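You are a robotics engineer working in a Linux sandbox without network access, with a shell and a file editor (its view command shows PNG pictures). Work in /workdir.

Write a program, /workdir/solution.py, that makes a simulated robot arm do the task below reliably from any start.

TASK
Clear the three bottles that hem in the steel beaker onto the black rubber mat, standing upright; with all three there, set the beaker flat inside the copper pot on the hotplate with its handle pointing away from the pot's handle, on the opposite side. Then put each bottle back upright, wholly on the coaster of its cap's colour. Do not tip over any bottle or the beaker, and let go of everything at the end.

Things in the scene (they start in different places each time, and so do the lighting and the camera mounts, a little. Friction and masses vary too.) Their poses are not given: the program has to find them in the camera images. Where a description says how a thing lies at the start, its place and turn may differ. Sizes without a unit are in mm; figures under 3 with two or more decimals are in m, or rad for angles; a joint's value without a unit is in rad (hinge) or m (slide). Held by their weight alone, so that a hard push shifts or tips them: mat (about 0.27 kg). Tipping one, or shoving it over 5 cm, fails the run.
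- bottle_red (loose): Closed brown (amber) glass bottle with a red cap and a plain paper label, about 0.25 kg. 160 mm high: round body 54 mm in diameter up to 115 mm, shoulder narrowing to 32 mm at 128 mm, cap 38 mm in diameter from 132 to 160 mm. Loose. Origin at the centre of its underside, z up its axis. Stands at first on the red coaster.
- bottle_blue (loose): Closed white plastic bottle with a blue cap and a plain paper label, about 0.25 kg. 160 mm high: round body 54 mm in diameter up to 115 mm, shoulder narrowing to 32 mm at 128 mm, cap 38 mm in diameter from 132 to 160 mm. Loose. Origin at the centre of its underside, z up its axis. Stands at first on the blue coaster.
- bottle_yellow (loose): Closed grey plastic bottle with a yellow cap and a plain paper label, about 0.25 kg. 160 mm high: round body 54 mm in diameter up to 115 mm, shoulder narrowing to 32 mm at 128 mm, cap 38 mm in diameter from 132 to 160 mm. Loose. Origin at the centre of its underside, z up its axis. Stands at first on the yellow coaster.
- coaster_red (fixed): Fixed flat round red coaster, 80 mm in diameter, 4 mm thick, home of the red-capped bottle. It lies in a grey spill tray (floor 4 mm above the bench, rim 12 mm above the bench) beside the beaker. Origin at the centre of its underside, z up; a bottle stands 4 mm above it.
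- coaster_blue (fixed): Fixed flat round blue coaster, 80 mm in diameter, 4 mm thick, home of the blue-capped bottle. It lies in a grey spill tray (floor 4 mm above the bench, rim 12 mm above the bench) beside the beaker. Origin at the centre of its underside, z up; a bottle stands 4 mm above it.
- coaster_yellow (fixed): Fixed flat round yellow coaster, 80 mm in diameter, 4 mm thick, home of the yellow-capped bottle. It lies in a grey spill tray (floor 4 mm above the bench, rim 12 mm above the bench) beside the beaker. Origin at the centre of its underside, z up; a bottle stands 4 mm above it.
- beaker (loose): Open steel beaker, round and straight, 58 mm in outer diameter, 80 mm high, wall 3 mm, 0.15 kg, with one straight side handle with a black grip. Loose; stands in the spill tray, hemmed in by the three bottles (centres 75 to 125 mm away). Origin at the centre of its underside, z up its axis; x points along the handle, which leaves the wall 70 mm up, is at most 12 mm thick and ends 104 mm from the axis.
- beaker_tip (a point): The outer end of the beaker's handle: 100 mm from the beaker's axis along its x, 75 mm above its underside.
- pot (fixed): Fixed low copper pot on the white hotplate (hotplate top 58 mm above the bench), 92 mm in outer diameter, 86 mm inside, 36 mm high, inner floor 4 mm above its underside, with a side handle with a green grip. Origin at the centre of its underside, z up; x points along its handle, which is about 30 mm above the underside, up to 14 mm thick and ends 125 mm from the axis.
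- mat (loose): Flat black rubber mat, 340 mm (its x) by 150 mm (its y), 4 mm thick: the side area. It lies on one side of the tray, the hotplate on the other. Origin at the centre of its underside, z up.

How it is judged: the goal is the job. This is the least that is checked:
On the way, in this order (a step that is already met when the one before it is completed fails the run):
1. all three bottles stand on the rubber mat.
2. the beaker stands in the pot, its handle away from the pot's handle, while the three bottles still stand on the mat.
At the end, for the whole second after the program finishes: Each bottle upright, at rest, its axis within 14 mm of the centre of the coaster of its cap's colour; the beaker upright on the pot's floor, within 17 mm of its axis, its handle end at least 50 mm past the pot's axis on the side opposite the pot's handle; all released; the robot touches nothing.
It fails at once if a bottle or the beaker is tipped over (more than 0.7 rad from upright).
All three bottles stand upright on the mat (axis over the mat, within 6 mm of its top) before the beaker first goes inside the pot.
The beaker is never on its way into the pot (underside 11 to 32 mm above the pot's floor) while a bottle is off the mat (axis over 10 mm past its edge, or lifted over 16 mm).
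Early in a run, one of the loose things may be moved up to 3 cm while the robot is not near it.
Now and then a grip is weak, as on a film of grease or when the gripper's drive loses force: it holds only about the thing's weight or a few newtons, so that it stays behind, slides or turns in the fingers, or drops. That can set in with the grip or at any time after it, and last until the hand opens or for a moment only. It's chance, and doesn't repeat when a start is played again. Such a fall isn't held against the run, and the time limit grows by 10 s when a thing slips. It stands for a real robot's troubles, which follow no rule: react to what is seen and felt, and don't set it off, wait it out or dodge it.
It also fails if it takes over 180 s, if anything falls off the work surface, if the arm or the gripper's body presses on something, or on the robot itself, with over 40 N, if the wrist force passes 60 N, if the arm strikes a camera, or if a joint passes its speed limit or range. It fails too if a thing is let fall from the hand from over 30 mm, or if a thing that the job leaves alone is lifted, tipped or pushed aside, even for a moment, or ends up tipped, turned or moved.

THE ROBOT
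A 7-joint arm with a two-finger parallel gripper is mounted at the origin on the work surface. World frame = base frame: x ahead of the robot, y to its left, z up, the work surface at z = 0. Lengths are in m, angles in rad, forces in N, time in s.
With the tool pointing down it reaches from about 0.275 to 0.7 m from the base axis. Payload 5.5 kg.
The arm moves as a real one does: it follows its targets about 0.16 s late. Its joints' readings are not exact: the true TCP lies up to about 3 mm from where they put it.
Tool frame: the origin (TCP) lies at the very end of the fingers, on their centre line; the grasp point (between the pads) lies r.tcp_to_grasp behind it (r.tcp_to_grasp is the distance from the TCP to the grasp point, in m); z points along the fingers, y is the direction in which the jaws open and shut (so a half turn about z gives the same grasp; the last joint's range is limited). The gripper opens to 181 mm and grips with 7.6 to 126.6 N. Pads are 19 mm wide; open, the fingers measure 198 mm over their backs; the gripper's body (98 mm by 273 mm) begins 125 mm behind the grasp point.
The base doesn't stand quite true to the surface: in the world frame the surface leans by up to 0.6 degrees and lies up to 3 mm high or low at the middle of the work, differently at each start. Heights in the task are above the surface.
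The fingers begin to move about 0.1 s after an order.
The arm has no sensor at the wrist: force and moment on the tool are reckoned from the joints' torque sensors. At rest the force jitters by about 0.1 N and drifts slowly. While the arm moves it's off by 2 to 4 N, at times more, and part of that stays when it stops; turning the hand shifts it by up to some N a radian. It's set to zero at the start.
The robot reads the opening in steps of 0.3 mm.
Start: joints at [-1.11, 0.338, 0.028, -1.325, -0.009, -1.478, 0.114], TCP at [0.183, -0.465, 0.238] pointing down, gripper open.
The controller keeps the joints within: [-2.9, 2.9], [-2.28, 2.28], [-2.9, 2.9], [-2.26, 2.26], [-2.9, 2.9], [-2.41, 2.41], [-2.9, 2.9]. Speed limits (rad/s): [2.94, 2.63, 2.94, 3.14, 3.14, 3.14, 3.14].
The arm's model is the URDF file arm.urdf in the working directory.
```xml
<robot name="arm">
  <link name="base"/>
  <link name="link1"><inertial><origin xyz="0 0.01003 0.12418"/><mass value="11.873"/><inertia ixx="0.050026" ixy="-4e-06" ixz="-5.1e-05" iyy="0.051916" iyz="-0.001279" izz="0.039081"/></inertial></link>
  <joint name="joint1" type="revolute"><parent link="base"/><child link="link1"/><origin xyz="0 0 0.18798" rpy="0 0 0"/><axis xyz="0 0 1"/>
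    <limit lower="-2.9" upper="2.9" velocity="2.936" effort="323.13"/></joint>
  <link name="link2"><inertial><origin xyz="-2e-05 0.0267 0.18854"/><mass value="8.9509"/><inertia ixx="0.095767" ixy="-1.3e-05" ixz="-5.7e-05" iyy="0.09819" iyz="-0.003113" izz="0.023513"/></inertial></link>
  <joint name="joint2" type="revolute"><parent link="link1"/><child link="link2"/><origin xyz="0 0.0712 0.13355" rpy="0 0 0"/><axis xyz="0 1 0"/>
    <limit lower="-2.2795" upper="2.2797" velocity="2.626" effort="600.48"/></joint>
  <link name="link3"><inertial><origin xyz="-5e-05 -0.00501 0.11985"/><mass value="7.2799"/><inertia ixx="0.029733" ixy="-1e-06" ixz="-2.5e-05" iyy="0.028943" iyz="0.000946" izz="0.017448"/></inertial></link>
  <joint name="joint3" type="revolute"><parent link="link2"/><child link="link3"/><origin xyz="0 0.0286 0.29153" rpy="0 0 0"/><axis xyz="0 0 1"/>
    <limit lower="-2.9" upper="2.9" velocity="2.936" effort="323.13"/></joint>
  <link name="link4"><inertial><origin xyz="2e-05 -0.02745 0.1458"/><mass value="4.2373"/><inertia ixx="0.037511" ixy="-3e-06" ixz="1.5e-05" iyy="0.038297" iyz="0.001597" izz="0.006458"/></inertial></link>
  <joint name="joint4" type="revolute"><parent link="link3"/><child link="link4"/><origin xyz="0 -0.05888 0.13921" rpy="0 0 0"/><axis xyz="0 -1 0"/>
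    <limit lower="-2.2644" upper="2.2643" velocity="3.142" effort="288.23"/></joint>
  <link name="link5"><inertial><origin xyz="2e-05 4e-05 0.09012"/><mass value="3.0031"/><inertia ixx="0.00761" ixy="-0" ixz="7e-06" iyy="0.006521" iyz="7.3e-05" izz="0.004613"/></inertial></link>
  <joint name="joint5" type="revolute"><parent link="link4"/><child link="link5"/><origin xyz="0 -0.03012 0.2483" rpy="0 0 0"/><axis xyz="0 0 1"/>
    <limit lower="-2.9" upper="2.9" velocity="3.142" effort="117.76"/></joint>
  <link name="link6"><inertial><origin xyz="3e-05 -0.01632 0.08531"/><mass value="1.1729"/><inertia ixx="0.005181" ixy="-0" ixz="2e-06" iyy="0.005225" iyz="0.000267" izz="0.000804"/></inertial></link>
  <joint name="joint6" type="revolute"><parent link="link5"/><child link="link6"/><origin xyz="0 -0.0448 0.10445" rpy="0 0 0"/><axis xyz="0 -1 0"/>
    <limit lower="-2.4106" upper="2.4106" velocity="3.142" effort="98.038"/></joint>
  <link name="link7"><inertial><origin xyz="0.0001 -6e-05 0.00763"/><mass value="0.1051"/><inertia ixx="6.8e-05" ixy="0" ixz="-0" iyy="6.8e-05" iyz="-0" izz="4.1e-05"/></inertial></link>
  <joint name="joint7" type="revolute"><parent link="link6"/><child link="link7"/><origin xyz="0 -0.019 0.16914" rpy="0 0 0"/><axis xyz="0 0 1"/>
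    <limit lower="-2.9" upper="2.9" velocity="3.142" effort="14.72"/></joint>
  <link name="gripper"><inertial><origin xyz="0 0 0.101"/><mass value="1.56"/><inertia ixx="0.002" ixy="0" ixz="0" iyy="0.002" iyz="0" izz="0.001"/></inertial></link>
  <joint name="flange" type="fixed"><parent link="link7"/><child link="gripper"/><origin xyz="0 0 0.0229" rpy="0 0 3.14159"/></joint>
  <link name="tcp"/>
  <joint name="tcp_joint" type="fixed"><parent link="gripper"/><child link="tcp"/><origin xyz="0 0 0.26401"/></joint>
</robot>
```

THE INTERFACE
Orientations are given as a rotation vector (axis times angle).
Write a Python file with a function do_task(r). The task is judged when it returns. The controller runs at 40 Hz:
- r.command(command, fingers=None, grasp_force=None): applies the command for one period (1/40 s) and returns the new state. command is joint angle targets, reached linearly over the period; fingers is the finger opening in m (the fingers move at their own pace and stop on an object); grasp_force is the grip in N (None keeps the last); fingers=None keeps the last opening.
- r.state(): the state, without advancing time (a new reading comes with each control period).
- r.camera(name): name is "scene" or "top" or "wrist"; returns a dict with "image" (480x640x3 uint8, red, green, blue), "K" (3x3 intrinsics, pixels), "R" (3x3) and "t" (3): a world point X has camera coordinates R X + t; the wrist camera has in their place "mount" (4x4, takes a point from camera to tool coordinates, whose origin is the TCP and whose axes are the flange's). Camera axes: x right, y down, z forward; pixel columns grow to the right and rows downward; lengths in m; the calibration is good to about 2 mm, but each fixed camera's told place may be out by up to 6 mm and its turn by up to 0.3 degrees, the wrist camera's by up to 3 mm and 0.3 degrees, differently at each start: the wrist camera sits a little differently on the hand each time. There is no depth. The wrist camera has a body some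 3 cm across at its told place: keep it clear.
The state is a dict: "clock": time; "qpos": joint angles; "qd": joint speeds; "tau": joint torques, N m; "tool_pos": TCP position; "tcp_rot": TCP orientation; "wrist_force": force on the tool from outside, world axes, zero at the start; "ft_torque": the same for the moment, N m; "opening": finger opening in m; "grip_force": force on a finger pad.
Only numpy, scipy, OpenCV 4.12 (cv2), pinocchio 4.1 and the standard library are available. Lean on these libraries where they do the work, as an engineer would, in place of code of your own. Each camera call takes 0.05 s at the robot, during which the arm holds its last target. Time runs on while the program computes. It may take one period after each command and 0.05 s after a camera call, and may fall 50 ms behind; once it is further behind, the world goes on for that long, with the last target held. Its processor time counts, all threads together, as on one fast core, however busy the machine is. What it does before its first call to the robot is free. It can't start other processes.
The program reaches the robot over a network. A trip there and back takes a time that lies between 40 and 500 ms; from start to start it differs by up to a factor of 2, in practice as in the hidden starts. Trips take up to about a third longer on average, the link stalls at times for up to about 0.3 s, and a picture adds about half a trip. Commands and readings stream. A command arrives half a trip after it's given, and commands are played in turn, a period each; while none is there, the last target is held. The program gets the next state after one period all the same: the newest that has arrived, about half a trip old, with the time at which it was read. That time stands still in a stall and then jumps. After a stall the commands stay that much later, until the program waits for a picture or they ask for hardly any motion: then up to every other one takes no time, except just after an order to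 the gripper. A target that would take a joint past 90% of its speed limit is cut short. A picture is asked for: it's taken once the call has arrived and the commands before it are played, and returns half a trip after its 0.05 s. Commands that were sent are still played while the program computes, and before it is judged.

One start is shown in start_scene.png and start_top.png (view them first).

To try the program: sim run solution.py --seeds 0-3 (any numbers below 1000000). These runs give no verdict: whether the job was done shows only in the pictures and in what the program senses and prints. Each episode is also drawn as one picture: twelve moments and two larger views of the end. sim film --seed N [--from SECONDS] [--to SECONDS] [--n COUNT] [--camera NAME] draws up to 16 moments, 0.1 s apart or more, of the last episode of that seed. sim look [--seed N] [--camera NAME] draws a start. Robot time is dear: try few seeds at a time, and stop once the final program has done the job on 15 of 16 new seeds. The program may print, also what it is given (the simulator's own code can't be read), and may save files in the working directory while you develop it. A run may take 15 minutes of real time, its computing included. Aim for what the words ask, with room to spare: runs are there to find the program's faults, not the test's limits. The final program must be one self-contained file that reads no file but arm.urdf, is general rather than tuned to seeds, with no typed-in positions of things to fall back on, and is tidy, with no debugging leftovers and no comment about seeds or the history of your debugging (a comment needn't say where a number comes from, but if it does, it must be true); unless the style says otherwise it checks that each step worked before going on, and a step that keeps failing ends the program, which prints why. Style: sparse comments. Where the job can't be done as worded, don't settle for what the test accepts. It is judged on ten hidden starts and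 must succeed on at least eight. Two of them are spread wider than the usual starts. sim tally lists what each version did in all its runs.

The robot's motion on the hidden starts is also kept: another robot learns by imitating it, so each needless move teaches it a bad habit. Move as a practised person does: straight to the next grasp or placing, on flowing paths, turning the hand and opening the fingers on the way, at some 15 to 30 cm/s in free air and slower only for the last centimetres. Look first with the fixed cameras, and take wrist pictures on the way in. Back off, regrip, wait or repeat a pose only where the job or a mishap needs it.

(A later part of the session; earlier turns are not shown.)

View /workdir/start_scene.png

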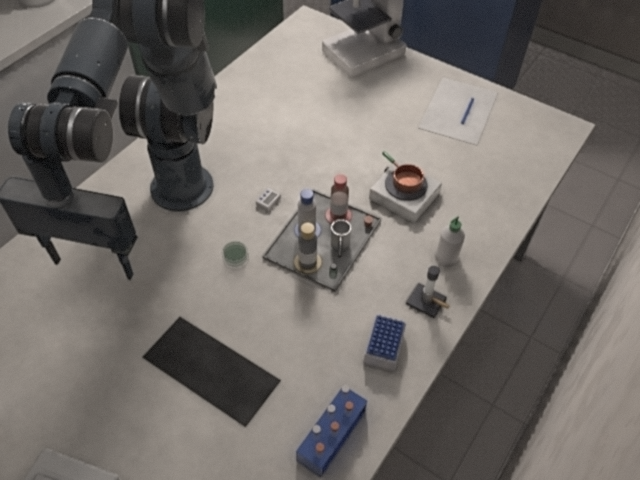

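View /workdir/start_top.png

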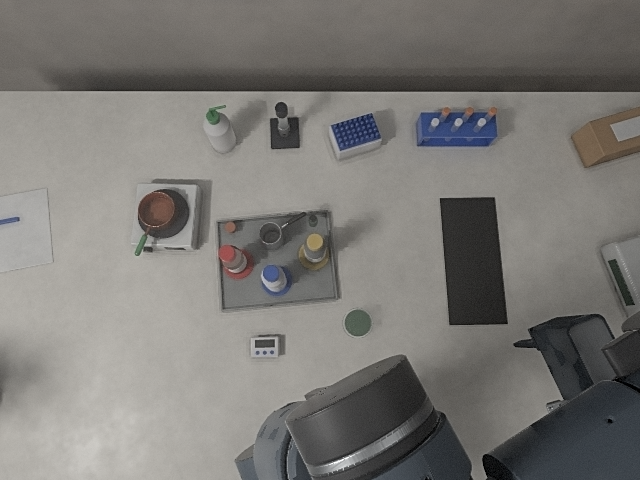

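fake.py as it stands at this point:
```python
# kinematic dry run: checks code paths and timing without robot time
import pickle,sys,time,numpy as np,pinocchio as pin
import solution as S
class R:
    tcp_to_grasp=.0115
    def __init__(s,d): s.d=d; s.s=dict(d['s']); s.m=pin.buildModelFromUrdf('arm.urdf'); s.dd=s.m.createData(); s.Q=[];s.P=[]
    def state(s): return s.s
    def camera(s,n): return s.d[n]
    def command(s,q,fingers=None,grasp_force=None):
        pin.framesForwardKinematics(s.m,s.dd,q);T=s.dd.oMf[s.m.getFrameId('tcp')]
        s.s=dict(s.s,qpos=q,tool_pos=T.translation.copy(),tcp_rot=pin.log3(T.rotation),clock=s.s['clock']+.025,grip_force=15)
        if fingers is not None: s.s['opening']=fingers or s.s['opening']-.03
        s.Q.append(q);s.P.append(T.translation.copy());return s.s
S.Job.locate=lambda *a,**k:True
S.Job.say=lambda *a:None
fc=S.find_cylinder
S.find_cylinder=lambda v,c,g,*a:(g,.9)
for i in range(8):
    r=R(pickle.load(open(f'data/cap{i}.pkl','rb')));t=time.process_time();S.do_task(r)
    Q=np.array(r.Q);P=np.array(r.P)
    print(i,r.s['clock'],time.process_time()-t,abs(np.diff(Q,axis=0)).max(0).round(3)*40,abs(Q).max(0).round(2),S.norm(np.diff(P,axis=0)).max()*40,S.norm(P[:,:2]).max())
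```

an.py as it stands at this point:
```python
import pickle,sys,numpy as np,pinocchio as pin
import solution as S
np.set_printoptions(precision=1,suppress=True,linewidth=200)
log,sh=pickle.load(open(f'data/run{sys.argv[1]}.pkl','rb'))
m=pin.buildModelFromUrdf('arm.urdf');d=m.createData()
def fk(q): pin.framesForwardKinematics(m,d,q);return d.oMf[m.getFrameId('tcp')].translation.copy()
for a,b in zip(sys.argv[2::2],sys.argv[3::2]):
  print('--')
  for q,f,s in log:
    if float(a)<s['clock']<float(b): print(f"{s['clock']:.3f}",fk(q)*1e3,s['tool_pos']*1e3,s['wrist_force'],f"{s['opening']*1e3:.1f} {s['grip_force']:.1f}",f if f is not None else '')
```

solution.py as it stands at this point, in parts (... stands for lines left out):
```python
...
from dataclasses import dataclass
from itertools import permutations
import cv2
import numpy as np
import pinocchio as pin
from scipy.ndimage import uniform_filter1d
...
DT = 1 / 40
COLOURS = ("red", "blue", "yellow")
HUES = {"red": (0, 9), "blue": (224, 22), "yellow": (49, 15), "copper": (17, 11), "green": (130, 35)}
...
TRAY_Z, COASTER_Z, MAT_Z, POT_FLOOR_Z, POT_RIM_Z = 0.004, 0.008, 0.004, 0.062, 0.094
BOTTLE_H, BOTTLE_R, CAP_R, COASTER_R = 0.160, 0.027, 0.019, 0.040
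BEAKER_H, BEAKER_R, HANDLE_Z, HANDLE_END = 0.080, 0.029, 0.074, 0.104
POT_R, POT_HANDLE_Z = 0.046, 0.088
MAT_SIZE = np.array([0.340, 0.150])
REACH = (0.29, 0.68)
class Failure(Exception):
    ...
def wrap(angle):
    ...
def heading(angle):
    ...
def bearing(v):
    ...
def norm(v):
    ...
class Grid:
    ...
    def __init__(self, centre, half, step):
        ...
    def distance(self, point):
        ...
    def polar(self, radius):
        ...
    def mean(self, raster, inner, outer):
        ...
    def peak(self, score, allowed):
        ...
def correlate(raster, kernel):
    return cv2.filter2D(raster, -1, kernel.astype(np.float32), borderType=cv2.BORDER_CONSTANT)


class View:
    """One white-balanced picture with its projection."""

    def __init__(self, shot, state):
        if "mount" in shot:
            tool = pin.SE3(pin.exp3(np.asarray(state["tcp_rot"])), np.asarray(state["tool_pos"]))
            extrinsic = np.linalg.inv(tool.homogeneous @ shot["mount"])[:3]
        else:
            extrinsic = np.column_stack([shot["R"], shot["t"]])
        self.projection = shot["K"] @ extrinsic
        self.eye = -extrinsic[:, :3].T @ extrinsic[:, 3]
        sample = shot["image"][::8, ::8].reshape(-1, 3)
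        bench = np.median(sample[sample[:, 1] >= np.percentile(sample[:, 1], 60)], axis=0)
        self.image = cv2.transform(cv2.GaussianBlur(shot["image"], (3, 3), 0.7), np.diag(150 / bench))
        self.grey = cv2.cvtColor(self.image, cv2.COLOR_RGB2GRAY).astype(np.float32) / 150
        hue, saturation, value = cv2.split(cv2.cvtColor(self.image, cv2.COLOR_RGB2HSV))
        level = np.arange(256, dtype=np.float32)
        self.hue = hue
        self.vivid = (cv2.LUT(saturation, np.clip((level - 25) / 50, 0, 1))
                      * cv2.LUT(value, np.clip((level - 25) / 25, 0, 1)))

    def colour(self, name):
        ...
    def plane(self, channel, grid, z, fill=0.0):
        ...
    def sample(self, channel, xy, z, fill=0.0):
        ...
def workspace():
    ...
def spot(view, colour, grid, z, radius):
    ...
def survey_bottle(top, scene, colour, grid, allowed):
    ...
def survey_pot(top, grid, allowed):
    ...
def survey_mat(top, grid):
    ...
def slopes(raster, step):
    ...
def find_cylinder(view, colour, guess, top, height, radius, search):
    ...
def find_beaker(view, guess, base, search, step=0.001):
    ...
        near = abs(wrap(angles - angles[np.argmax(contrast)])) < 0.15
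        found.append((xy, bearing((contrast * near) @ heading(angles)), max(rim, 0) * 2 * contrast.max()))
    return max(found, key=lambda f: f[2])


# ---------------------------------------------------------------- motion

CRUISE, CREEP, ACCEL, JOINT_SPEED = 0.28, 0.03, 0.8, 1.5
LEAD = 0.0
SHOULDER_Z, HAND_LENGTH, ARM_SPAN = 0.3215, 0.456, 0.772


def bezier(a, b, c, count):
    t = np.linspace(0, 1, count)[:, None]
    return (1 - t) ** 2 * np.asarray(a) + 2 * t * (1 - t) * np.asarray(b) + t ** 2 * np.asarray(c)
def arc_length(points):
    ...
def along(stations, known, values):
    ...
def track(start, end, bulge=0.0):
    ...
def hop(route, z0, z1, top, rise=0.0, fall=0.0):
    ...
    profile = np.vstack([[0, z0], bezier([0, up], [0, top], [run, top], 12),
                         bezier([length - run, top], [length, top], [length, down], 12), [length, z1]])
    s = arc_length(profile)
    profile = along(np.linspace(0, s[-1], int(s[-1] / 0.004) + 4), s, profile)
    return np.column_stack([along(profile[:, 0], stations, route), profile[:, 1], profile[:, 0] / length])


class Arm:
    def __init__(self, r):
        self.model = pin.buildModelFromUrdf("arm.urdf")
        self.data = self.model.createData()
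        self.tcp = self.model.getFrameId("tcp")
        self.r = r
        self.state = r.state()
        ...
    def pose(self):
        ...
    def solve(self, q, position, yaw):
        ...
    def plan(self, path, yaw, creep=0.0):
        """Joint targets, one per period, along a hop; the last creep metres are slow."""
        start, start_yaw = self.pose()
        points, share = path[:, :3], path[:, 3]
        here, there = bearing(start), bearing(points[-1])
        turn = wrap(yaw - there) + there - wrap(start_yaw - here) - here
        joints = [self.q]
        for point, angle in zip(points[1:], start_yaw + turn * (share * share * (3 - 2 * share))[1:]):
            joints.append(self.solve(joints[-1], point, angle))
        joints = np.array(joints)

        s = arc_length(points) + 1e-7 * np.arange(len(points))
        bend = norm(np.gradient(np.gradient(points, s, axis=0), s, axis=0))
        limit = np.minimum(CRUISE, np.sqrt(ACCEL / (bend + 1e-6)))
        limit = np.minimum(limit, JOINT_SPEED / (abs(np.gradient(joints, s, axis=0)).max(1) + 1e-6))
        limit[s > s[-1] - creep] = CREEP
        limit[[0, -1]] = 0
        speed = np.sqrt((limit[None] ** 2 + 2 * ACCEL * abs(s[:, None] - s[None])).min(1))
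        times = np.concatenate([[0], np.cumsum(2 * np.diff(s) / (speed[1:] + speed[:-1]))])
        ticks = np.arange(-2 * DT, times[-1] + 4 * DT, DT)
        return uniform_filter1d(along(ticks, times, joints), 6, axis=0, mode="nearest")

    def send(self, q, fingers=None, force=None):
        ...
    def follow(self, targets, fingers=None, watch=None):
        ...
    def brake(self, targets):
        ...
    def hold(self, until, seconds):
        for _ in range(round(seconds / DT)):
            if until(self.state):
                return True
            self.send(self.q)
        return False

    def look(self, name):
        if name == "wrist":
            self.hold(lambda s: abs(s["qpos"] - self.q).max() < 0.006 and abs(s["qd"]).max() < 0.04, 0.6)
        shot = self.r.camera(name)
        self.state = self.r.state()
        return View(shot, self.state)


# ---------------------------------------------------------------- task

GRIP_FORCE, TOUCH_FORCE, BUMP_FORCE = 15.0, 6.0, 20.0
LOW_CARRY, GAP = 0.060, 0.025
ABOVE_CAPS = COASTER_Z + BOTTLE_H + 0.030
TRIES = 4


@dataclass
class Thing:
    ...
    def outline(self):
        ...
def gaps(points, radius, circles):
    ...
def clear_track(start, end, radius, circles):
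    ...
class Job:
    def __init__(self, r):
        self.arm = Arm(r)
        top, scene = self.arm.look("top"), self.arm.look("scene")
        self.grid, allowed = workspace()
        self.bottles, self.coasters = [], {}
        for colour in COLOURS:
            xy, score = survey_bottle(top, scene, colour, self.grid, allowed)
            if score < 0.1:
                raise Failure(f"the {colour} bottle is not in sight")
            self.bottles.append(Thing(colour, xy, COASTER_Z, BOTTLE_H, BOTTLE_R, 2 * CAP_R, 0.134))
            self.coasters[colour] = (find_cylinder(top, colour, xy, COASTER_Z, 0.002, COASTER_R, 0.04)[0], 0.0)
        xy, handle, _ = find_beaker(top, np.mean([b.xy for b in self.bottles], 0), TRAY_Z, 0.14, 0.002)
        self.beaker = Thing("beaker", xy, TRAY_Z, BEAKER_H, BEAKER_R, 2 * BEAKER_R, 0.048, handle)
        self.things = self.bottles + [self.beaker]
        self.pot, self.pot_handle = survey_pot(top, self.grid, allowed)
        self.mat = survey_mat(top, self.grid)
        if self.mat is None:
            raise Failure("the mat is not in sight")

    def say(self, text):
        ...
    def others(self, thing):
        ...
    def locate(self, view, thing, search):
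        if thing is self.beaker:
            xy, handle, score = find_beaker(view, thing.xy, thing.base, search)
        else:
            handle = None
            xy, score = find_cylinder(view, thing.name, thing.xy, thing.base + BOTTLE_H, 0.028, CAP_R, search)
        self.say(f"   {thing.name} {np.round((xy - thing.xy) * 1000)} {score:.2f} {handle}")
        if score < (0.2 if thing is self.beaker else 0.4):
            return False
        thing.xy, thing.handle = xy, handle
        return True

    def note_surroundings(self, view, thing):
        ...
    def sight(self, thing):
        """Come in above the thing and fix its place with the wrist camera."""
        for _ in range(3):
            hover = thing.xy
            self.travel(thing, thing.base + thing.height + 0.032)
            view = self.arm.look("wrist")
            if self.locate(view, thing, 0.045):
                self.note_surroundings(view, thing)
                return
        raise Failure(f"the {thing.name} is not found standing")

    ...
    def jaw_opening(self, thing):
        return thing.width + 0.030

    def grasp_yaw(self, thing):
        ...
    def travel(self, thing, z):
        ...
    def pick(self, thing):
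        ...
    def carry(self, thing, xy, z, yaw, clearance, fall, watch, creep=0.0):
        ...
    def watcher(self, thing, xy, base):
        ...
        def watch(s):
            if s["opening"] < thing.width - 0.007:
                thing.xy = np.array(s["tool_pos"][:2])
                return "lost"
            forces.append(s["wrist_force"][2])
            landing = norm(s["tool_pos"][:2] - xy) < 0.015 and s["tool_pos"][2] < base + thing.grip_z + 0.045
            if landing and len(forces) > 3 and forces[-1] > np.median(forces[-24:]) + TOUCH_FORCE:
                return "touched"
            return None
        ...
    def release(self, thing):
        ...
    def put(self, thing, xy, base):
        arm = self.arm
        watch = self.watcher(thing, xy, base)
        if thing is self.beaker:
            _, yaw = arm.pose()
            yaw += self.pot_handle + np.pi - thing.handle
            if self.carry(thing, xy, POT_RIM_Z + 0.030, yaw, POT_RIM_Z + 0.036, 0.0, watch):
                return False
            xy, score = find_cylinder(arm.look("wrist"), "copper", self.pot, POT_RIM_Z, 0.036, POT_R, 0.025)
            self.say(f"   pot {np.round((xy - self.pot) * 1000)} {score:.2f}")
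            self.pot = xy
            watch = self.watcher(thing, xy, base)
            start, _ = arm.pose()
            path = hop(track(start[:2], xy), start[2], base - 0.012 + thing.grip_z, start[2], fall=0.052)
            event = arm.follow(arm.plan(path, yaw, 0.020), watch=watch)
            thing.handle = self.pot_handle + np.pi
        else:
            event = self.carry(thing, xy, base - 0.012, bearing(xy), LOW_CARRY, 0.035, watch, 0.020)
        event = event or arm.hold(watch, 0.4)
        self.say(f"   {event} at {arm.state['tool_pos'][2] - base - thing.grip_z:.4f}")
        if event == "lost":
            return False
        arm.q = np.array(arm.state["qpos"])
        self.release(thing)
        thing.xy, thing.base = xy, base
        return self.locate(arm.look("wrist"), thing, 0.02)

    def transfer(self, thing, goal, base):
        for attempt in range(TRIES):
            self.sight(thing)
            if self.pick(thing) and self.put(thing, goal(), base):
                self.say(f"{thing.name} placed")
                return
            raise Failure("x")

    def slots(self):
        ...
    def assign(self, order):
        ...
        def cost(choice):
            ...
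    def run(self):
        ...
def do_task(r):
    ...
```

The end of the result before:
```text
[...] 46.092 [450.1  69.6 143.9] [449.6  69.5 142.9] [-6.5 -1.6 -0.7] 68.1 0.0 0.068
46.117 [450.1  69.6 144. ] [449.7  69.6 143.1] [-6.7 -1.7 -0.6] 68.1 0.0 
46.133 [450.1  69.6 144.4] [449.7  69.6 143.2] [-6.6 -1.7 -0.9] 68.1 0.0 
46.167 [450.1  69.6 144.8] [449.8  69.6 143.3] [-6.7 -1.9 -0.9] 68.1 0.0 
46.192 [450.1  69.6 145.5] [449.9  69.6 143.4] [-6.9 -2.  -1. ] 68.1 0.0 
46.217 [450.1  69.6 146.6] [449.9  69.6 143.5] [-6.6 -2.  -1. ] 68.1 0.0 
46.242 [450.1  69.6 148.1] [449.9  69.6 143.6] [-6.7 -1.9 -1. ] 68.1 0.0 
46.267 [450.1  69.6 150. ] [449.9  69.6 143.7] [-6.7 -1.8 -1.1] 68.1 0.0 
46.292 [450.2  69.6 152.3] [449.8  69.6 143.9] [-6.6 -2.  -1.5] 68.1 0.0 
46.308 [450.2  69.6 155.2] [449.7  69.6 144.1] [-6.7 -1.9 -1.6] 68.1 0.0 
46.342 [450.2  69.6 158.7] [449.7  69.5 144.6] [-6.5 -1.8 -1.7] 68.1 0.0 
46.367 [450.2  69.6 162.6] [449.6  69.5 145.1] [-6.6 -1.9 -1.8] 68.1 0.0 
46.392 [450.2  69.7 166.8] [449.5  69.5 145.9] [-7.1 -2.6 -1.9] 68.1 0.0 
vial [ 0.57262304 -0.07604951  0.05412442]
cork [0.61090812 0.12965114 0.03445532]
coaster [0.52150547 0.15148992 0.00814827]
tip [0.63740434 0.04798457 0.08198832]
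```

```bash
cd /workdir; python3 - <<'E'
s=open('solution.py').read()
def rep(a,b):
    global s
    assert s.count(a)==1,a
    s=s.replace(a,b)
def between(a,b,new):
    global s
    i=s.index(a);j=s.index(b,i);s=s[:i]+new+s[j:]
between('    def __init__(self, shot, state):','        else:\n            extr','''    def __init__(self, shot, tool=None):
        if "mount" in shot:
            extrinsic = np.linalg.inv(tool.homogeneous @ shot["mount"])[:3]
''')
rep('0.28, 0.03, 0.8, 1.5\nLEAD = 0.0','0.28, 0.02, 0.8, 1.5\nLEAD = 0.06')
rep('np.arange(-2 * DT, times[-1] + 4 * DT, DT)','np.arange(-DT, times[-1] + 3 * DT, DT)')
rep('''return uniform_filter1d(along(ticks, times, joints), 6, axis=0, mode="nearest")''','''targets = uniform_filter1d(along(ticks, times, joints), 5, axis=0, mode="nearest")
        return np.vstack([targets, joints[-1]])''')
between('    def look(self, name):','\n\n# ------','''    def look(self, name):
        if name == "wrist":
            self.hold(lambda s: abs(s["qpos"] - self.q).max() < 0.015 and abs(s["qd"]).max() < 0.10, 0.6)
        before = tool_pose(self.state)
        shot = self.r.camera(name)
        self.state = self.r.state()
        # The picture is taken between the two readings, as the arm comes to rest.
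        return View(shot, pin.SE3.Interpolate(before, tool_pose(self.state), 0.65))
''')
rep('class Arm:','''def tool_pose(state):
    return pin.SE3(pin.exp3(np.asarray(state["tcp_rot"])), np.asarray(state["tool_pos"]))


class Arm:''')
rep('15.0, 6.0, 20.0\nLOW_CARRY, GAP = 0.060, 0.025','11.0, 6.0, 20.0\nLOW_CARRY, GAP = 0.080, 0.025')
rep('2 * BEAKER_R, 0.048','2 * BEAKER_R, 0.055')
rep('thing.width + 0.030','thing.width + 0.026')
rep('''            return False
        return True

    def carry''','''            return False
        arm.send(arm.q, arm.state["opening"] - 0.004)
        return True

    def carry''')
rep('thing.width - 0.007','thing.width - 0.003')
rep('base - 0.012 + thing','base - 0.009 + thing');rep('base - 0.012, bear','base - 0.009, bear')
rep('yaw, 0.020)','yaw, 0.014)');rep('watch, 0.020)','watch, 0.014)')
rep('''        arm.q = np.array(arm.state["qpos"])
''','')
rep('''            raise Failure("x")
''','''            self.say("retry")
        raise Failure("x")
''')
rep("if self.locate(view, thing, 0.045):","if self.locate(view, thing, 0.045) or self.locate(view, thing, 0.14):")
open('solution.py','w').write(s)
E
python3 fake.py | tail -2;cat solution.py devtail.py > dev.py; sim run dev.py --seeds 1-4 | grep -v coaster
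```

```text
stopped: x
7 9.075000000000061 0.20550351900000008 [0.64 0.24 0.   0.44 0.   0.56 0.28] [1.11 0.36 0.03 1.58 0.01 1.48 0.19] 0.2907030987933642 0.49920184881678376
seed 1: ran (54.44 s, 0.27 s of it while the program computed)
  peaks (forces smoothed over 0.04 s; joint_speed as a share of its limit): {'wrist_N': 24.97, 'joint_speed': 0.45}
  printed:
      3.2 s     yellow [ 6. -5.] 0.76 None
      3.2 s     blue [ 1. -5.] 0.15 None
      3.2 s     beaker [ 3. -5.] 0.43 -0.1669542735394554
      6.6 s     touched at -0.0008
      7.0 s     yellow [1. 1.] 0.78 None
      7.0 s  yellow placed
      9.4 s     blue [ 1. -7.] 0.72 None
      9.4 s     red [ 3. -6.] 0.79 None
      9.4 s     beaker [-1.  0.] 0.37 -0.16172812009601073
     11.4 s     lost at 0.0662
     11.4 s  retry
     12.3 s     blue [-5.  5.] 0.72 None
     12.3 s     red [0. 1.] 0.79 None
     12.3 s     beaker [1. 0.] 0.33 -0.15541976820458384
     15.7 s     touched at 0.0103
     16.3 s     blue [3. 8.] 0.77 None
     16.3 s  blue placed
     19.0 s     red [ 0. -1.] 0.80 None
     19.0 s     beaker [0. 1.] 0.37 -0.17522783208390502
     22.9 s     touched at 0.0004
     23.4 s     red [1. 2.] 0.83 None
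     23.4 s  red placed
     26.1 s     beaker [-1.  0.] 0.30 -0.16192865914595087
     29.9 s     pot [ 6. -6.] 0.49
     31.0 s     touched at 0.0001
     31.4 s     beaker [2. 2.] 0.38 -0.9046689426235321
     31.4 s  beaker placed
     34.9 s     red [0. 0.] 0.84 None
     34.9 s     blue [-1.  0.] 0.24 None
     34.9 s     yellow [0. 0.] 0.81 None
     38.9 s     touched at -0.0002
     39.4 s     red [ 2. -1.] 0.80 None
     39.4 s  red placed
     42.1 s     blue [-1.  2.] 0.81 None
     45.7 s     touched at -0.0009
     46.2 s     blue [ 4. -2.] 0.71 None
     46.2 s  blue placed
     48.5 s     yellow [0. 0.] 0.78 None
     51.8 s     touched at 0.0008
     52.3 s     yellow [ 0. -2.] 0.75 None
     52.3 s  yellow placed
    done
    saved 4
seed 2: ran (51.04 s, 0.23 s of it while the program computed)
  peaks (forces smoothed over 0.04 s; joint_speed as a share of its limit): {'wrist_N': 24.09, 'joint_speed': 0.35}
  printed:
      2.8 s     blue [-9.  1.] 0.71 None
      2.8 s     yellow [-5. -3.] 0.05 None
      2.8 s     beaker [-4. -2.] 0.65 -0.7580697837947644
      6.0 s     touched at -0.0011
      6.4 s     blue [1. 0.] 0.70 None
      6.4 s  blue placed
      8.5 s     yellow [-5. -1.] 0.78 None
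      8.5 s     red [-7. -3.] 0.69 None
      8.5 s     beaker [-1.  1.] 0.56 -0.7557398738069198
     12.3 s     touched at -0.0015
     12.9 s     yellow [ 2. -1.] 0.75 None
     12.9 s  yellow placed
     15.5 s     red [0. 1.] 0.79 None
     15.5 s     beaker [0. 1.] 0.59 -0.7609083714254986
     19.6 s     touched at -0.0030
     20.3 s     red [2. 0.] 0.80 None
     20.3 s  red placed
     22.8 s     beaker [1. 1.] 0.49 -0.765660328563116
     26.4 s     pot [-9.  2.] 0.41
     27.4 s     touched at 0.0020
     28.0 s     beaker [0. 2.] 0.34 -0.9466549050009291
     28.0 s  beaker placed
     31.7 s     red [-1.  0.] 0.82 None
     31.7 s     blue [0. 0.] 0.74 None
     31.7 s     yellow [ 1. -1.] 0.17 None
     35.5 s     touched at 0.0032
     36.0 s     red [ 1. -2.] 0.76 None
     36.0 s  red placed
     38.9 s     yellow [-2.  1.] 0.81 None
     42.4 s     touched at 0.0027
     42.9 s     yellow [ 2. -1.] 0.76 None
     42.9 s  yellow placed
     45.2 s     blue [ 0. -0.] 0.75 None
     48.3 s     touched at 0.0017
     48.9 s     blue [ 0. -2.] 0.65 None
     48.9 s  blue placed
    done
    saved 2
seed 3: ran (46.91 s, 0.27 s of it while the program computed)
  peaks (forces smoothed over 0.04 s; joint_speed as a share of its limit): {'wrist_N': 23.91, 'joint_speed': 0.48}
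  printed:
      3.6 s     yellow [3. 3.] 0.75 None
      3.6 s     blue [ 9. 24.] 0.17 None
      3.6 s     beaker [3. 6.] 0.53 -0.1022513953411572
      6.6 s     touched at 0.0008
      7.0 s     yellow [0. 1.] 0.79 None
      7.0 s  yellow placed
      9.2 s     blue [-1.  5.] 0.66 None
      9.2 s     red [0. 6.] 0.81 None
      9.2 s     beaker [ 0. -1.] 0.40 -0.09982992752800188
     12.5 s     touched at 0.0019
     13.0 s     blue [-1.  1.] 0.75 None
     13.0 s  blue placed
     15.4 s     red [ 1. -2.] 0.79 None
     15.4 s     beaker [ 1. -2.] 0.61 -0.07424240437472275
     19.1 s     touched at -0.0000
     19.5 s     red [1. 2.] 0.82 None
     19.5 s  red placed
     21.7 s     beaker [-1.  2.] 0.54 -0.08832375285699626
     25.0 s     pot [-2.  5.] 0.44
     26.0 s     touched at -0.0013
     26.4 s     beaker [ 1. -1.] 0.56 0.7948742502668865
     26.4 s  beaker placed
     29.3 s     red [0. 0.] 0.82 None
     29.3 s     blue [ 1. -1.] 0.82 None
     29.3 s     yellow [2. 0.] 0.78 None
     32.9 s     touched at 0.0000
     33.4 s     red [ 1. -1.] 0.73 None
     33.4 s  red placed
     35.6 s     blue [0. 0.] 0.74 None
     35.6 s     yellow [-1. -1.] 0.81 None
     38.9 s     touched at -0.0010
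     39.3 s     blue [1. 0.] 0.67 None
     39.3 s  blue placed
     41.4 s     yellow [-1.  1.] 0.80 None
     44.4 s     touched at -0.0003
     44.8 s     yellow [ 2. -1.] 0.73 None
     44.8 s  yellow placed
    done
    saved 1
seed 4: ran (52.08 s, 0.23 s of it while the program computed)
  peaks (forces smoothed over 0.04 s; joint_speed as a share of its limit): {'wrist_N': 24.25, 'joint_speed': 0.45}
  printed:
      3.9 s     blue [4. 2.] 0.68 None
      3.9 s     red [ 6. -2.] 0.01 None
      3.9 s     beaker [12.  2.] 0.52 -0.1399912792717012
      7.2 s     touched at -0.0009
      7.7 s     blue [0. 0.] 0.73 None
      7.7 s  blue placed
      9.9 s     red [ 4. -1.] 0.69 None
      9.9 s     yellow [7. 0.] 0.71 None
      9.9 s     beaker [-1.  0.] 0.47 -0.14732540599362495
     13.4 s     touched at -0.0004
     13.9 s     red [1. 0.] 0.81 None
     13.9 s  red placed
     16.3 s     yellow [ 0. -1.] 0.76 None
     16.3 s     beaker [ 0. -1.] 0.41 -0.1403119320136106
     20.0 s     touched at 0.0056
     20.4 s     yellow [4. 3.] 0.71 None
     20.4 s  yellow placed
     22.9 s     beaker [0. 0.] 0.37 -0.1363325914343934
     26.9 s     pot [ 6. -1.] 0.44
     27.8 s     touched at 0.0008
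     28.2 s     beaker [ 0. -2.] 0.32 0.8530294075132123
     28.2 s  beaker placed
     32.0 s     yellow [ 0. -1.] 0.76 None
     32.0 s     red [ 1. -2.] 0.83 None
     32.0 s     blue [ 2. -1.] 0.80 None
     36.0 s     touched at 0.0008
     36.8 s     yellow [0. 1.] 0.72 None
     36.8 s  yellow placed
     39.5 s     red [-1.  1.] 0.82 None
     39.5 s     blue [-1.  1.] 0.79 None
     43.1 s     touched at 0.0013
     43.8 s     red [1. 1.] 0.68 None
     43.8 s  red placed
     46.0 s     blue [-1. -1.] 0.78 None
     49.2 s     touched at 0.0021
     49.9 s     blue [ 2. -2.] 0.67 None
     49.9 s  blue placed
    done
    saved 3
seed 1 drawn, picture: /workdir/pics/film_13_1.png
seed 2 drawn, picture: /workdir/pics/film_13_2.png
seed 3 drawn, picture: /workdir/pics/film_13_3.png
seed 4 drawn, picture: /workdir/pics/film_13_4.png
4 run
```

```bash
cd /workdir; python3 an.py 4 9.9 11.9 | awk 'NR%2==0'; python3 an.py 4 12.9 16.4 | awk 'NR%3==0'; python3 - <<'E'
import pickle,numpy as np
for k in (3,4):
    log,sh=pickle.load(open(f'/workdir/data/run{k}.pkl','rb'));p=None
    for q,f,s in log:
        g=(round(s['grip_force'],0),round(s['opening']*1e3,1) if s['grip_force']>0 else 0)
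        if g!=p: print(round(s['clock'],2),g,end='; ')
        p=g
    print()
E
sim film --seed 1 --from 10 --to 16.5 --n 16 --camera wrist; sim tally
```

```text
9.908 [465.9 -19.  147.8] [468.3 -16.4 190.5] [-0.8  4.4  2.1] 64.1 0.0 
9.958 [465.9 -19.  143.9] [468.3 -17.  183.2] [1.1 2.5 0. ] 64.1 0.0 
10.008 [466.  -19.  142.1] [467.9 -17.3 174.3] [2.  3.6 0.5] 64.1 0.0 
10.058 [466.  -19.  141.5] [467.1 -17.4 165.3] [2.7 4.4 0.4] 64.1 0.0 
10.100 [466.  -19.  141.5] [466.4 -17.4 158.6] [ 2.3  3.7 -0. ] 64.1 0.0 
10.167 [466.  -19.  141.9] [465.5 -17.4 150.5] [3.2 3.6 0.7] 64.1 0.0 
10.208 [466. -19. 142.] [465.3 -17.4 147.3] [ 3.9  3.2 -0.8] 64.1 0.0 0.0
10.433 [466. -19. 142.] [466.7 -18.  143.3] [2.9 3.6 0.9] 58.1 0.0 
10.492 [466. -19. 142.] [466.6 -18.1 143.1] [3.  3.9 1.2] 47.1 0.0 
10.533 [466. -19. 142.] [466.6 -18.2 143. ] [3.1 3.3 1.6] 38.6 0.2 
10.575 [466. -19. 142.] [466.5 -18.3 142.9] [2.6 3.  6.1] 37.7 10.9 0.033696000000000004
10.633 [466.  -19.  143.8] [466.5 -18.3 142.8] [ 3.2  2.9 12.7] 37.7 10.9 
10.683 [466.  -19.  146.5] [466.5 -18.4 142.8] [ 3.2  2.8 13.3] 37.7 10.9 
10.733 [466.  -19.  151.3] [466.5 -18.4 142.8] [ 3.3  2.8 13.2] 37.7 10.9 
10.783 [466.  -19.  158.6] [466.5 -18.4 142.8] [ 3.3  2.8 13.1] 37.7 10.9 
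10.833 [465.9 -19.3 168.1] [466.5 -18.4 142.8] [ 3.3  2.7 13. ] 37.7 10.9 
10.883 [465.4 -20.7 178.9] [465.3 -18.5 142.8] [ 7.1  2.6 11.1] 37.7 11.0 
10.933 [464.4 -23.7 189.1] [462.5 -18.7 143.7] [ 4.1  3.3 -6.8] 37.7 11.0 
10.983 [462.9 -28.5 197.1] [460.3 -18.9 147.3] [ 1.8  4.4 -4.5] 37.7 11.0 
11.033 [461.  -34.6 203.2] [460.  -19.3 154. ] [ 2.7  6.1 -4.5] 37.4 11.0 
11.083 [458.6 -42.3 208.1] [460.8 -20.1 162.9] [ 2.6  6.3 -3.3] 37.1 10.9 
11.133 [455.6 -51.9 211.7] [461.3 -22.  172.6] [ 2.4  4.7 -2.9] 35.0 0.0 
11.183 [456.1 -50.7 209.9] [461.3 -25.1 181.8] [2.7 5.6 0.9] 34.0 0.0 
11.233 [453.7 -58.6 211.9] [460.6 -29.7 189.8] [ 1.4  3.7 -0. ] 33.7 0.0 
11.267 [451.8 -64.6 212.8] [459.6 -33.7 194.3] [ 2.   4.4 -0.7] 33.7 0.0 
11.333 [450.7 -68.1 213.2] [457.6 -41.7 201. ] [2.6 4.1 0.9] 33.7 0.0 
11.383 [450.5 -68.7 213.3] [456.  -47.3 204.2] [4.  6.  0.8] 33.7 0.0 
11.442 [450.9 -67.1 213.3] [453.9 -54.1 207. ] [ 2.2  3.6 -0.2] 33.7 0.0 
11.492 [451.5 -64.4 213.3] [452.3 -59.8 208.8] [3.4 2.9 0.2] 33.7 0.0 
11.525 [452.6 -59.7 213.3] [451.5 -62.9 209.8] [3.3 2.7 0.2] 33.7 0.0 
11.592 [454.2 -52.5 213.3] [450.5 -66.9 211.2] [ 2.7  3.6 -0.1] 34.0 0.0 
11.633 [456.3 -43.4 213.2] [450.5 -67.4 211.8] [ 2.3  3.3 -0.8] 38.3 0.0 
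11.683 [458.4 -34.3 212.5] [450.7 -67.  212.2] [ 2.1  2.5 -1.1] 47.1 0.0 
11.733 [460.  -27.2 210.6] [451.4 -64.8 212.7] [ 2.5  2.1 -2. ] 56.8 0.0 
11.783 [461.  -23.2 207.3] [452.7 -60.  213.3] [ 0.9  1.3 -1.7] 61.4 0.0 
11.833 [461.4 -21.5 203.5] [454.8 -52.9 214.2] [1.1 0.2 0.5] 63.2 0.0 
11.883 [461.4 -21.3 200.9] [456.8 -44.6 214.8] [ 3.1  2.8 -0.2] 63.8 0.0 
12.942 [456.3 -17.  142.1] [457.7 -16.6 174.2] [2.  5.1 1.6] 64.1 0.0 
13.017 [456.3 -17.  141.5] [456.9 -16.5 162.2] [1.8 2.1 1.4] 64.1 0.0 
13.100 [456.3 -17.  141.9] [455.6 -16.5 151.2] [ 1.3  4.5 -0.4] 64.1 0.0 
13.367 [456.3 -17.  142. ] [456.7 -16.3 142.9] [1.5 4.2 1.5] 59.3 0.0 
13.442 [456.3 -17.  142. ] [456.8 -16.3 142.8] [1.4 4.2 1.6] 45.6 0.0 
13.508 [456.3 -17.  142. ] [456.7 -16.3 142.7] [1.8 4.4 1.5] 37.7 10.9 0.033696000000000004
13.583 [456.3 -17.  144.9] [456.7 -16.3 142.7] [1.6 3.9 3.6] 37.7 10.9 
13.658 [456.3 -17.  151.3] [456.7 -16.3 142.6] [ 1.8  2.9 11.7] 37.7 10.9 
13.733 [456.3 -17.  163.2] [456.7 -16.3 142.6] [ 1.9  2.8 13.4] 37.7 10.9 
13.808 [455.8 -18.6 178.9] [455.5 -16.4 142.6] [ 4.6  3.1 12.4] 37.7 10.9 
13.883 [454.2 -23.9 193.4] [451.2 -16.8 144.9] [ 1.2  5.2 -7. ] 37.7 11.0 
13.958 [451.8 -32.7 203.2] [450.  -17.  153.8] [ 0.2  5.  -5.9] 37.7 11.0 
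14.033 [448.3 -45.1 210. ] [451.2 -17.3 167.5] [ 1.7  5.6 -4.1] 37.7 11.0 
14.117 [443.5 -61.9 213.9] [451.6 -21.3 183. ] [ 2.5  6.4 -2.9] 37.7 11.0 
14.175 [437.7 -82.3 214.6] [450.7 -26.9 191.9] [ 3.   6.8 -2.6] 37.7 11.0 
14.258 [ 431.8 -103.1  214.1] [447.6 -39.2 201.1] [ 2.3  6.9 -2.2] 37.7 11.0 
14.333 [ 426.1 -123.3  214. ] [443.6 -54.5 206. ] [ 1.6  5.5 -1.8] 37.7 11.0 
14.400 [ 420.3 -143.5  214. ] [439.9 -71.  208.6] [ 0.1  5.4 -3.3] 37.7 11.0 
14.483 [ 414.6 -163.7  214. ] [435.6 -93.4 210.7] [ 1.   4.4 -4.2] 37.7 11.0 
14.558 [ 408.9 -184.   214. ] [ 430.7 -113.9  211.4] [ 3.   5.8 -3.1] 37.7 11.0 
14.642 [ 403.2 -204.2  214. ] [ 423.8 -136.4  211.4] [ 2.   5.1 -1.8] 37.7 11.0 
14.708 [ 397.5 -224.4  214. ] [ 417.3 -154.1  211.4] [ 3.7  4.3 -2.4] 37.7 11.0 
14.783 [ 391.8 -244.6  214. ] [ 410.4 -173.8  211.8] [ 1.5  3.7 -3.9] 37.7 11.0 
14.867 [ 386.1 -264.8  214. ] [ 404.5 -196.2  212.3] [ 1.4  5.1 -4.4] 37.7 11.0 
14.933 [ 380.3 -285.   214. ] [ 399.7 -214.1  212.4] [ 0.2  4.1 -2.6] 37.7 11.0 
15.008 [ 374.8 -304.7  212.8] [ 394.2 -234.1  212.3] [ 2.1  1.1 -3.8] 37.7 11.0 
15.075 [ 370.2 -321.   208.2] [ 389.3 -251.8  212.2] [ 4.4  2.4 -9.1] 37.4 11.0 
15.150 [ 367.1 -332.2  200.3] [ 383.9 -271.8  212. ] [ 0.4  1.7 -2.6] 37.4 11.0 
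15.233 [ 365.1 -339.7  189.7] [ 378.4 -293.4  210.6] [ 2.3  2.6 -4.8] 37.4 11.0 
15.308 [ 363.9 -343.8  175.8] [ 372.2 -309.1  206.6] [ 0.2  2.2 -3.4] 37.4 11.0 
15.383 [ 363.6 -344.7  159.9] [ 368.2 -321.6  199.6] [ 0.6  2.  -4. ] 37.4 11.0 
15.458 [ 363.8 -344.1  148.1] [ 368.8 -332.9  192. ] [ 2.2 -0.2 -0.7] 37.4 11.0 
15.533 [ 363.9 -344.   141.9] [ 369.4 -340.1  180.8] [ 2.4  0.5 -2.5] 37.4 11.0 
15.608 [ 363.9 -344.1  139.5] [ 367.9 -342.1  166.7] [ 0.9  0.5 -4.7] 37.4 11.0 
15.675 [ 363.9 -344.1  138.4] [ 366.5 -341.6  155.5] [ 0.7  2.2 -4.6] 37.4 11.0 
15.758 [ 363.9 -344.1  138.9] [ 366.1 -341.3  147.2] [ 1.6  7.9 22.9] 37.4 11.0 0.064
15.842 [ 363.9 -344.1  138.9] [ 367.2 -342.7  144.1] [ 1.   6.3 22.9] 37.7 11.1 
15.892 [ 363.9 -344.1  138.9] [ 367.6 -343.   143. ] [ 0.3  6.4 22.7] 37.7 11.1 
15.983 [ 363.9 -344.1  138.9] [ 367.7 -343.   141.6] [1.  1.6 2. ] 38.0 0.4 
16.067 [ 363.9 -344.1  138.9] [ 367.1 -342.6  140.6] [-1.2  2.4  0.6] 49.6 0.0 
16.350 [ 363.9 -344.1  141.7] [ 364.7 -343.7  139.2] [-0.5  1.9  0.4] 63.8 0.0 
0.51 (0.0, 0); 5.07 (15.0, 37.7); 5.09 (11.0, 37.7); 7.45 (0.0, 0); 11.03 (15.0, 37.7); 11.05 (11.0, 37.7); 13.64 (0.0, 0); 17.38 (15.0, 37.7); 17.4 (11.0, 37.7); 20.19 (0.0, 40.1); 20.21 (0.0, 0); 23.92 (9.0, 58.7); 23.94 (11.0, 58.7); 28.01 (0.0, 0); 28.58 (0.0, 66.3); 28.61 (0.0, 0); 28.63 (0.0, 64.8); 28.65 (0.0, 64.4); 28.7 (0.0, 0); 33.08 (15.0, 37.7); 33.12 (11.0, 37.7); 36.32 (11.0, 37.4); 36.38 (0.0, 37.7); 36.42 (0.0, 0); 40.64 (1.0, 38.6); 40.66 (11.0, 37.7); 43.43 (0.0, 39.2); 43.47 (0.0, 0); 47.03 (2.0, 38.6); 47.05 (11.0, 37.7); 49.52 (0.0, 38.3); 49.55 (0.0, 0); 
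0.49 (0.0, 0); 4.25 (0.0, 42.3); 4.28 (14.0, 37.7); 4.29 (11.0, 37.7); 6.81 (0.0, 0); 10.53 (0.0, 38.6); 10.56 (11.0, 37.7); 11.01 (11.0, 37.4); 11.08 (11.0, 37.1); 11.11 (0.0, 0); 13.47 (0.0, 40.4); 13.48 (14.0, 37.7); 13.51 (11.0, 37.7); 15.07 (11.0, 37.4); 15.81 (11.0, 37.7); 15.98 (0.0, 38.0); 16.01 (0.0, 40.1); 16.04 (0.0, 45.0); 16.07 (0.0, 0); 20.01 (15.0, 37.7); 20.02 (11.0, 37.7); 23.16 (0.0, 38.0); 23.18 (0.0, 0); 27.28 (11.0, 58.7); 31.18 (0.0, 0); 31.75 (0.0, 66.9); 31.77 (0.0, 0); 31.8 (0.0, 65.1); 31.82 (0.0, 64.4); 31.85 (0.0, 0); 35.93 (11.0, 37.7); 39.11 (0.0, 38.3); 39.13 (0.0, 41.0); 39.16 (0.0, 0); 43.13 (0.0, 40.4); 43.16 (11.0, 37.7); 45.94 (1.0, 38.0); 45.96 (0.0, 39.2); 45.98 (0.0, 42.3); 46.02 (0.0, 0); 49.53 (0.0, 38.6); 49.56 (11.0, 37.7); 52.03 (0.0, 39.2); 52.06 (0.0, 42.3); 52.08 (0.0, 0); 
picture: /workdir/pics/part_0_1.png
version 1, cap.py: 1 runs, on seeds 0; peak wrist force 0 N, highest fall 0 mm, largest shift of a thing to be left alone 0 mm
version 2, cap.py: 7 runs, on seeds 1-7; peak wrist force 0 N, highest fall 0 mm, largest shift of a thing to be left alone 0 mm
version 3, dev.py: 1 runs, on seeds 0; peak wrist force 34 N, highest fall 0 mm, largest shift of a thing to be left alone 0 mm
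version 4, dev.py: 4 runs, on seeds 1-4; peak wrist force 25 N, highest fall 0 mm, largest shift of a thing to be left alone 0 mm
The program as it stands hasn't run.
```

View /workdir/pics/part_0_1.png

```bash
cd /workdir; python3 - <<'E'
import pickle,numpy as np
np.set_printoptions(precision=1,suppress=True,linewidth=200)
log,sh=pickle.load(open('data/run0.pkl','rb'))
L=[x for x in log if 4.9<x[2]['clock']<5.9]
for q,f,s in L: print(f"{s['clock']:.3f}",(q-L[0][0])[[0,1,3,5]]*1e3,(s['qpos']-L[0][0])[[0,1,3,5]]*1e3,s['tau'][[1,3,5]])
E
```

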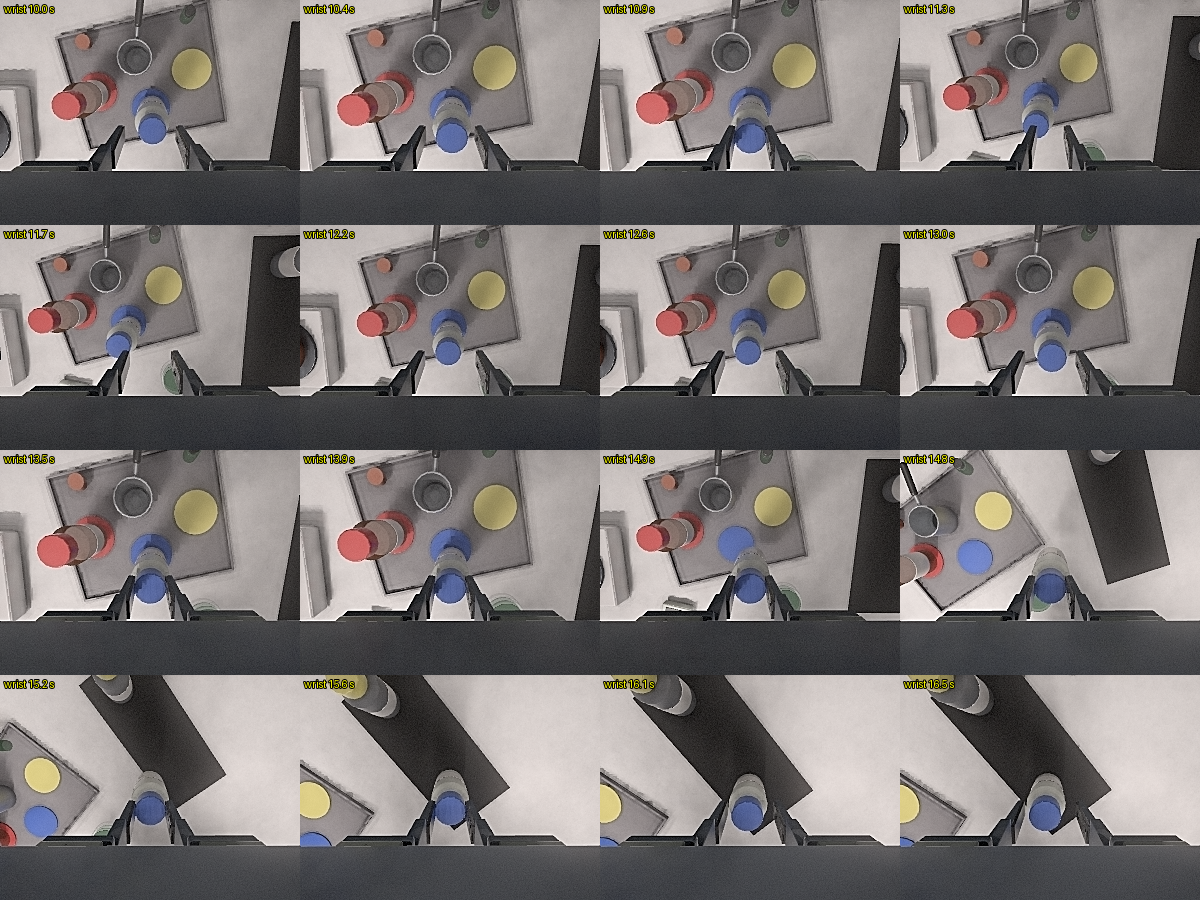

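```text
4.933 [0. 0. 0. 0.] [ 0.4 -1.4  1.9 -2.9] [-44.8   9.3   6.8]
4.958 [0. 0. 0. 0.] [ 0.4 -1.1  1.6 -2.2] [-42.9   9.    7. ]
4.983 [0. 0. 0. 0.] [ 0.4 -1.   1.3 -1.6] [-40.7   8.6   7. ]
5.008 [0. 0. 0. 0.] [ 0.4 -0.9  1.2 -1.2] [-38.8   8.4   7.1]
5.033 [0. 0. 0. 0.] [ 0.4 -0.9  1.  -0.9] [-37.3   8.1   7.1]
5.050 [0. 0. 0. 0.] [ 0.4 -0.9  1.  -0.7] [-36.9   8.    7.1]
5.083 [0. 0. 0. 0.] [ 0.3 -0.9  0.8 -0.5] [-35.9   8.1   7.1]
5.108 [0. 0. 0. 0.] [ 0.4 -0.9  0.7 -0.4] [-35.3   8.2   7.2]
5.133 [ 0.  -0.1  0.3 -0.4] [ 0.4 -0.9  0.6 -0.3] [-34.5   7.7   7.2]
5.150 [ 0.  -0.3  0.9 -1.3] [ 0.4 -0.9  0.6 -0.2] [-34.1   7.4   7.2]
5.183 [ 0.  -0.7  1.8 -2.5] [ 0.4 -0.9  0.6 -0.2] [-33.    7.1   7.3]
5.208 [ 0.  -1.1  3.1 -4.2] [ 0.4 -0.9  0.6 -0.1] [-32.3   7.    7.3]
5.233 [ 0.  -1.8  5.1 -7. ] [ 0.4 -0.9  0.6 -0.1] [-32.    7.1   7.2]
5.258 [  0.   -2.9   8.  -10.8] [ 0.4 -0.9  0.6 -0.1] [-32.3   7.9   6.9]
5.283 [  0.   -4.1  11.6 -15.7] [ 0.4 -0.9  0.6 -0.1] [-33.3   9.5   6.2]
5.300 [  0.1  -5.6  16.1 -21.7] [ 0.4 -0.9  0.6 -0.1] [-34.6  11.1   5.6]
5.333 [  0.1  -7.4  21.7 -29.1] [ 0.4 -0.9  0.6 -0.1] [-39.   16.7   3.4]
5.358 [  0.2  -9.4  28.5 -37.9] [ 0.4 -0.9  0.6 -0.1] [-44.5  23.4   0.7]
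5.375 [  0.6 -11.3  36.1 -47.4] [ 0.4 -0.9  0.6 -0.1] [-49.4  29.4  -1.7]
5.408 [  1.2 -13.   44.3 -57.3] [ 0.4 -0.9  0.6 -1.1] [-62.3  45.7  -4.4]
5.433 [  2.3 -14.2  53.1 -67.4] [ 0.4 -0.9  0.8 -3.8] [-75.3  57.5  -4.7]
5.458 [  4.  -14.9  62.4 -77.3] [ 0.4 -0.8  1.9 -8.1] [-90.1  64.3  -4.3]
5.483 [  6.3 -14.8  72.1 -86.9] [  0.4  -0.9   4.3 -14. ] [-107.6   69.5   -3.6]
5.508 [  9.3 -13.9  82.1 -96. ] [  0.4  -0.9   8.2 -21. ] [-120.9   71.2   -2.7]
5.533 [  13.   -12.2   92.6 -104.8] [  0.4  -1.3  13.6 -28.7] [-127.4   70.5   -2.2]
5.558 [  17.5   -9.7  103.8 -113.5] [  0.4  -2.   20.4 -36.7] [-126.3   67.8   -2.2]
5.575 [  22.8   -6.2  115.8 -122. ] [  0.5  -2.6  25.5 -42.1] [-119.9   63.7   -2.5]
5.608 [  28.9   -1.9  128.4 -130.3] [  1.2  -4.2  36.6 -53.1] [-103.8   59.2   -2.6]
5.633 [  35.7    3.5  141.9 -138.5] [  2.2  -5.4  45.4 -61.6] [-91.4  57.9  -2.7]
5.658 [  43.4    9.8  156.3 -146.5] [  3.7  -6.4  54.4 -70.2] [-79.2  57.7  -2.6]
5.683 [  51.8   17.1  171.5 -154.4] [  5.7  -7.   63.8 -79. ] [-69.   59.   -2.2]
5.708 [  60.6   25.3  187.4 -162. ] [  8.4  -7.   73.6 -87.8] [-51.   59.7  -2.6]
5.733 [  69.9   34.3  203.7 -169.4] [ 11.7  -7.   83.8 -96.5] [-19.9  61.6  -2.5]
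5.758 [  79.3   43.8  220.4 -176.6] [  15.7   -6.6   94.6 -105.1] [ 4.7 63.  -2.3]
5.775 [  88.8   53.9  237.5 -183.6] [  18.8   -6.   102.2 -110.8] [16.8 63.9 -2. ]
5.808 [  98.2   64.3  254.9 -190.6] [  25.9   -3.5  118.4 -122. ] [33.1 63.9 -2. ]
5.833 [ 107.5   74.9  272.6 -197.6] [  32.2   -0.2  131.6 -130.1] [38.7 63.2 -2.2]
5.858 [ 116.7   85.8  290.7 -204.9] [  39.1    4.3  145.4 -138.2] [39.9 62.  -2.5]
5.883 [ 125.8   97.   309.3 -212.4] [  46.6   10.   160.  -146. ] [36.8 61.6 -2.4]
```

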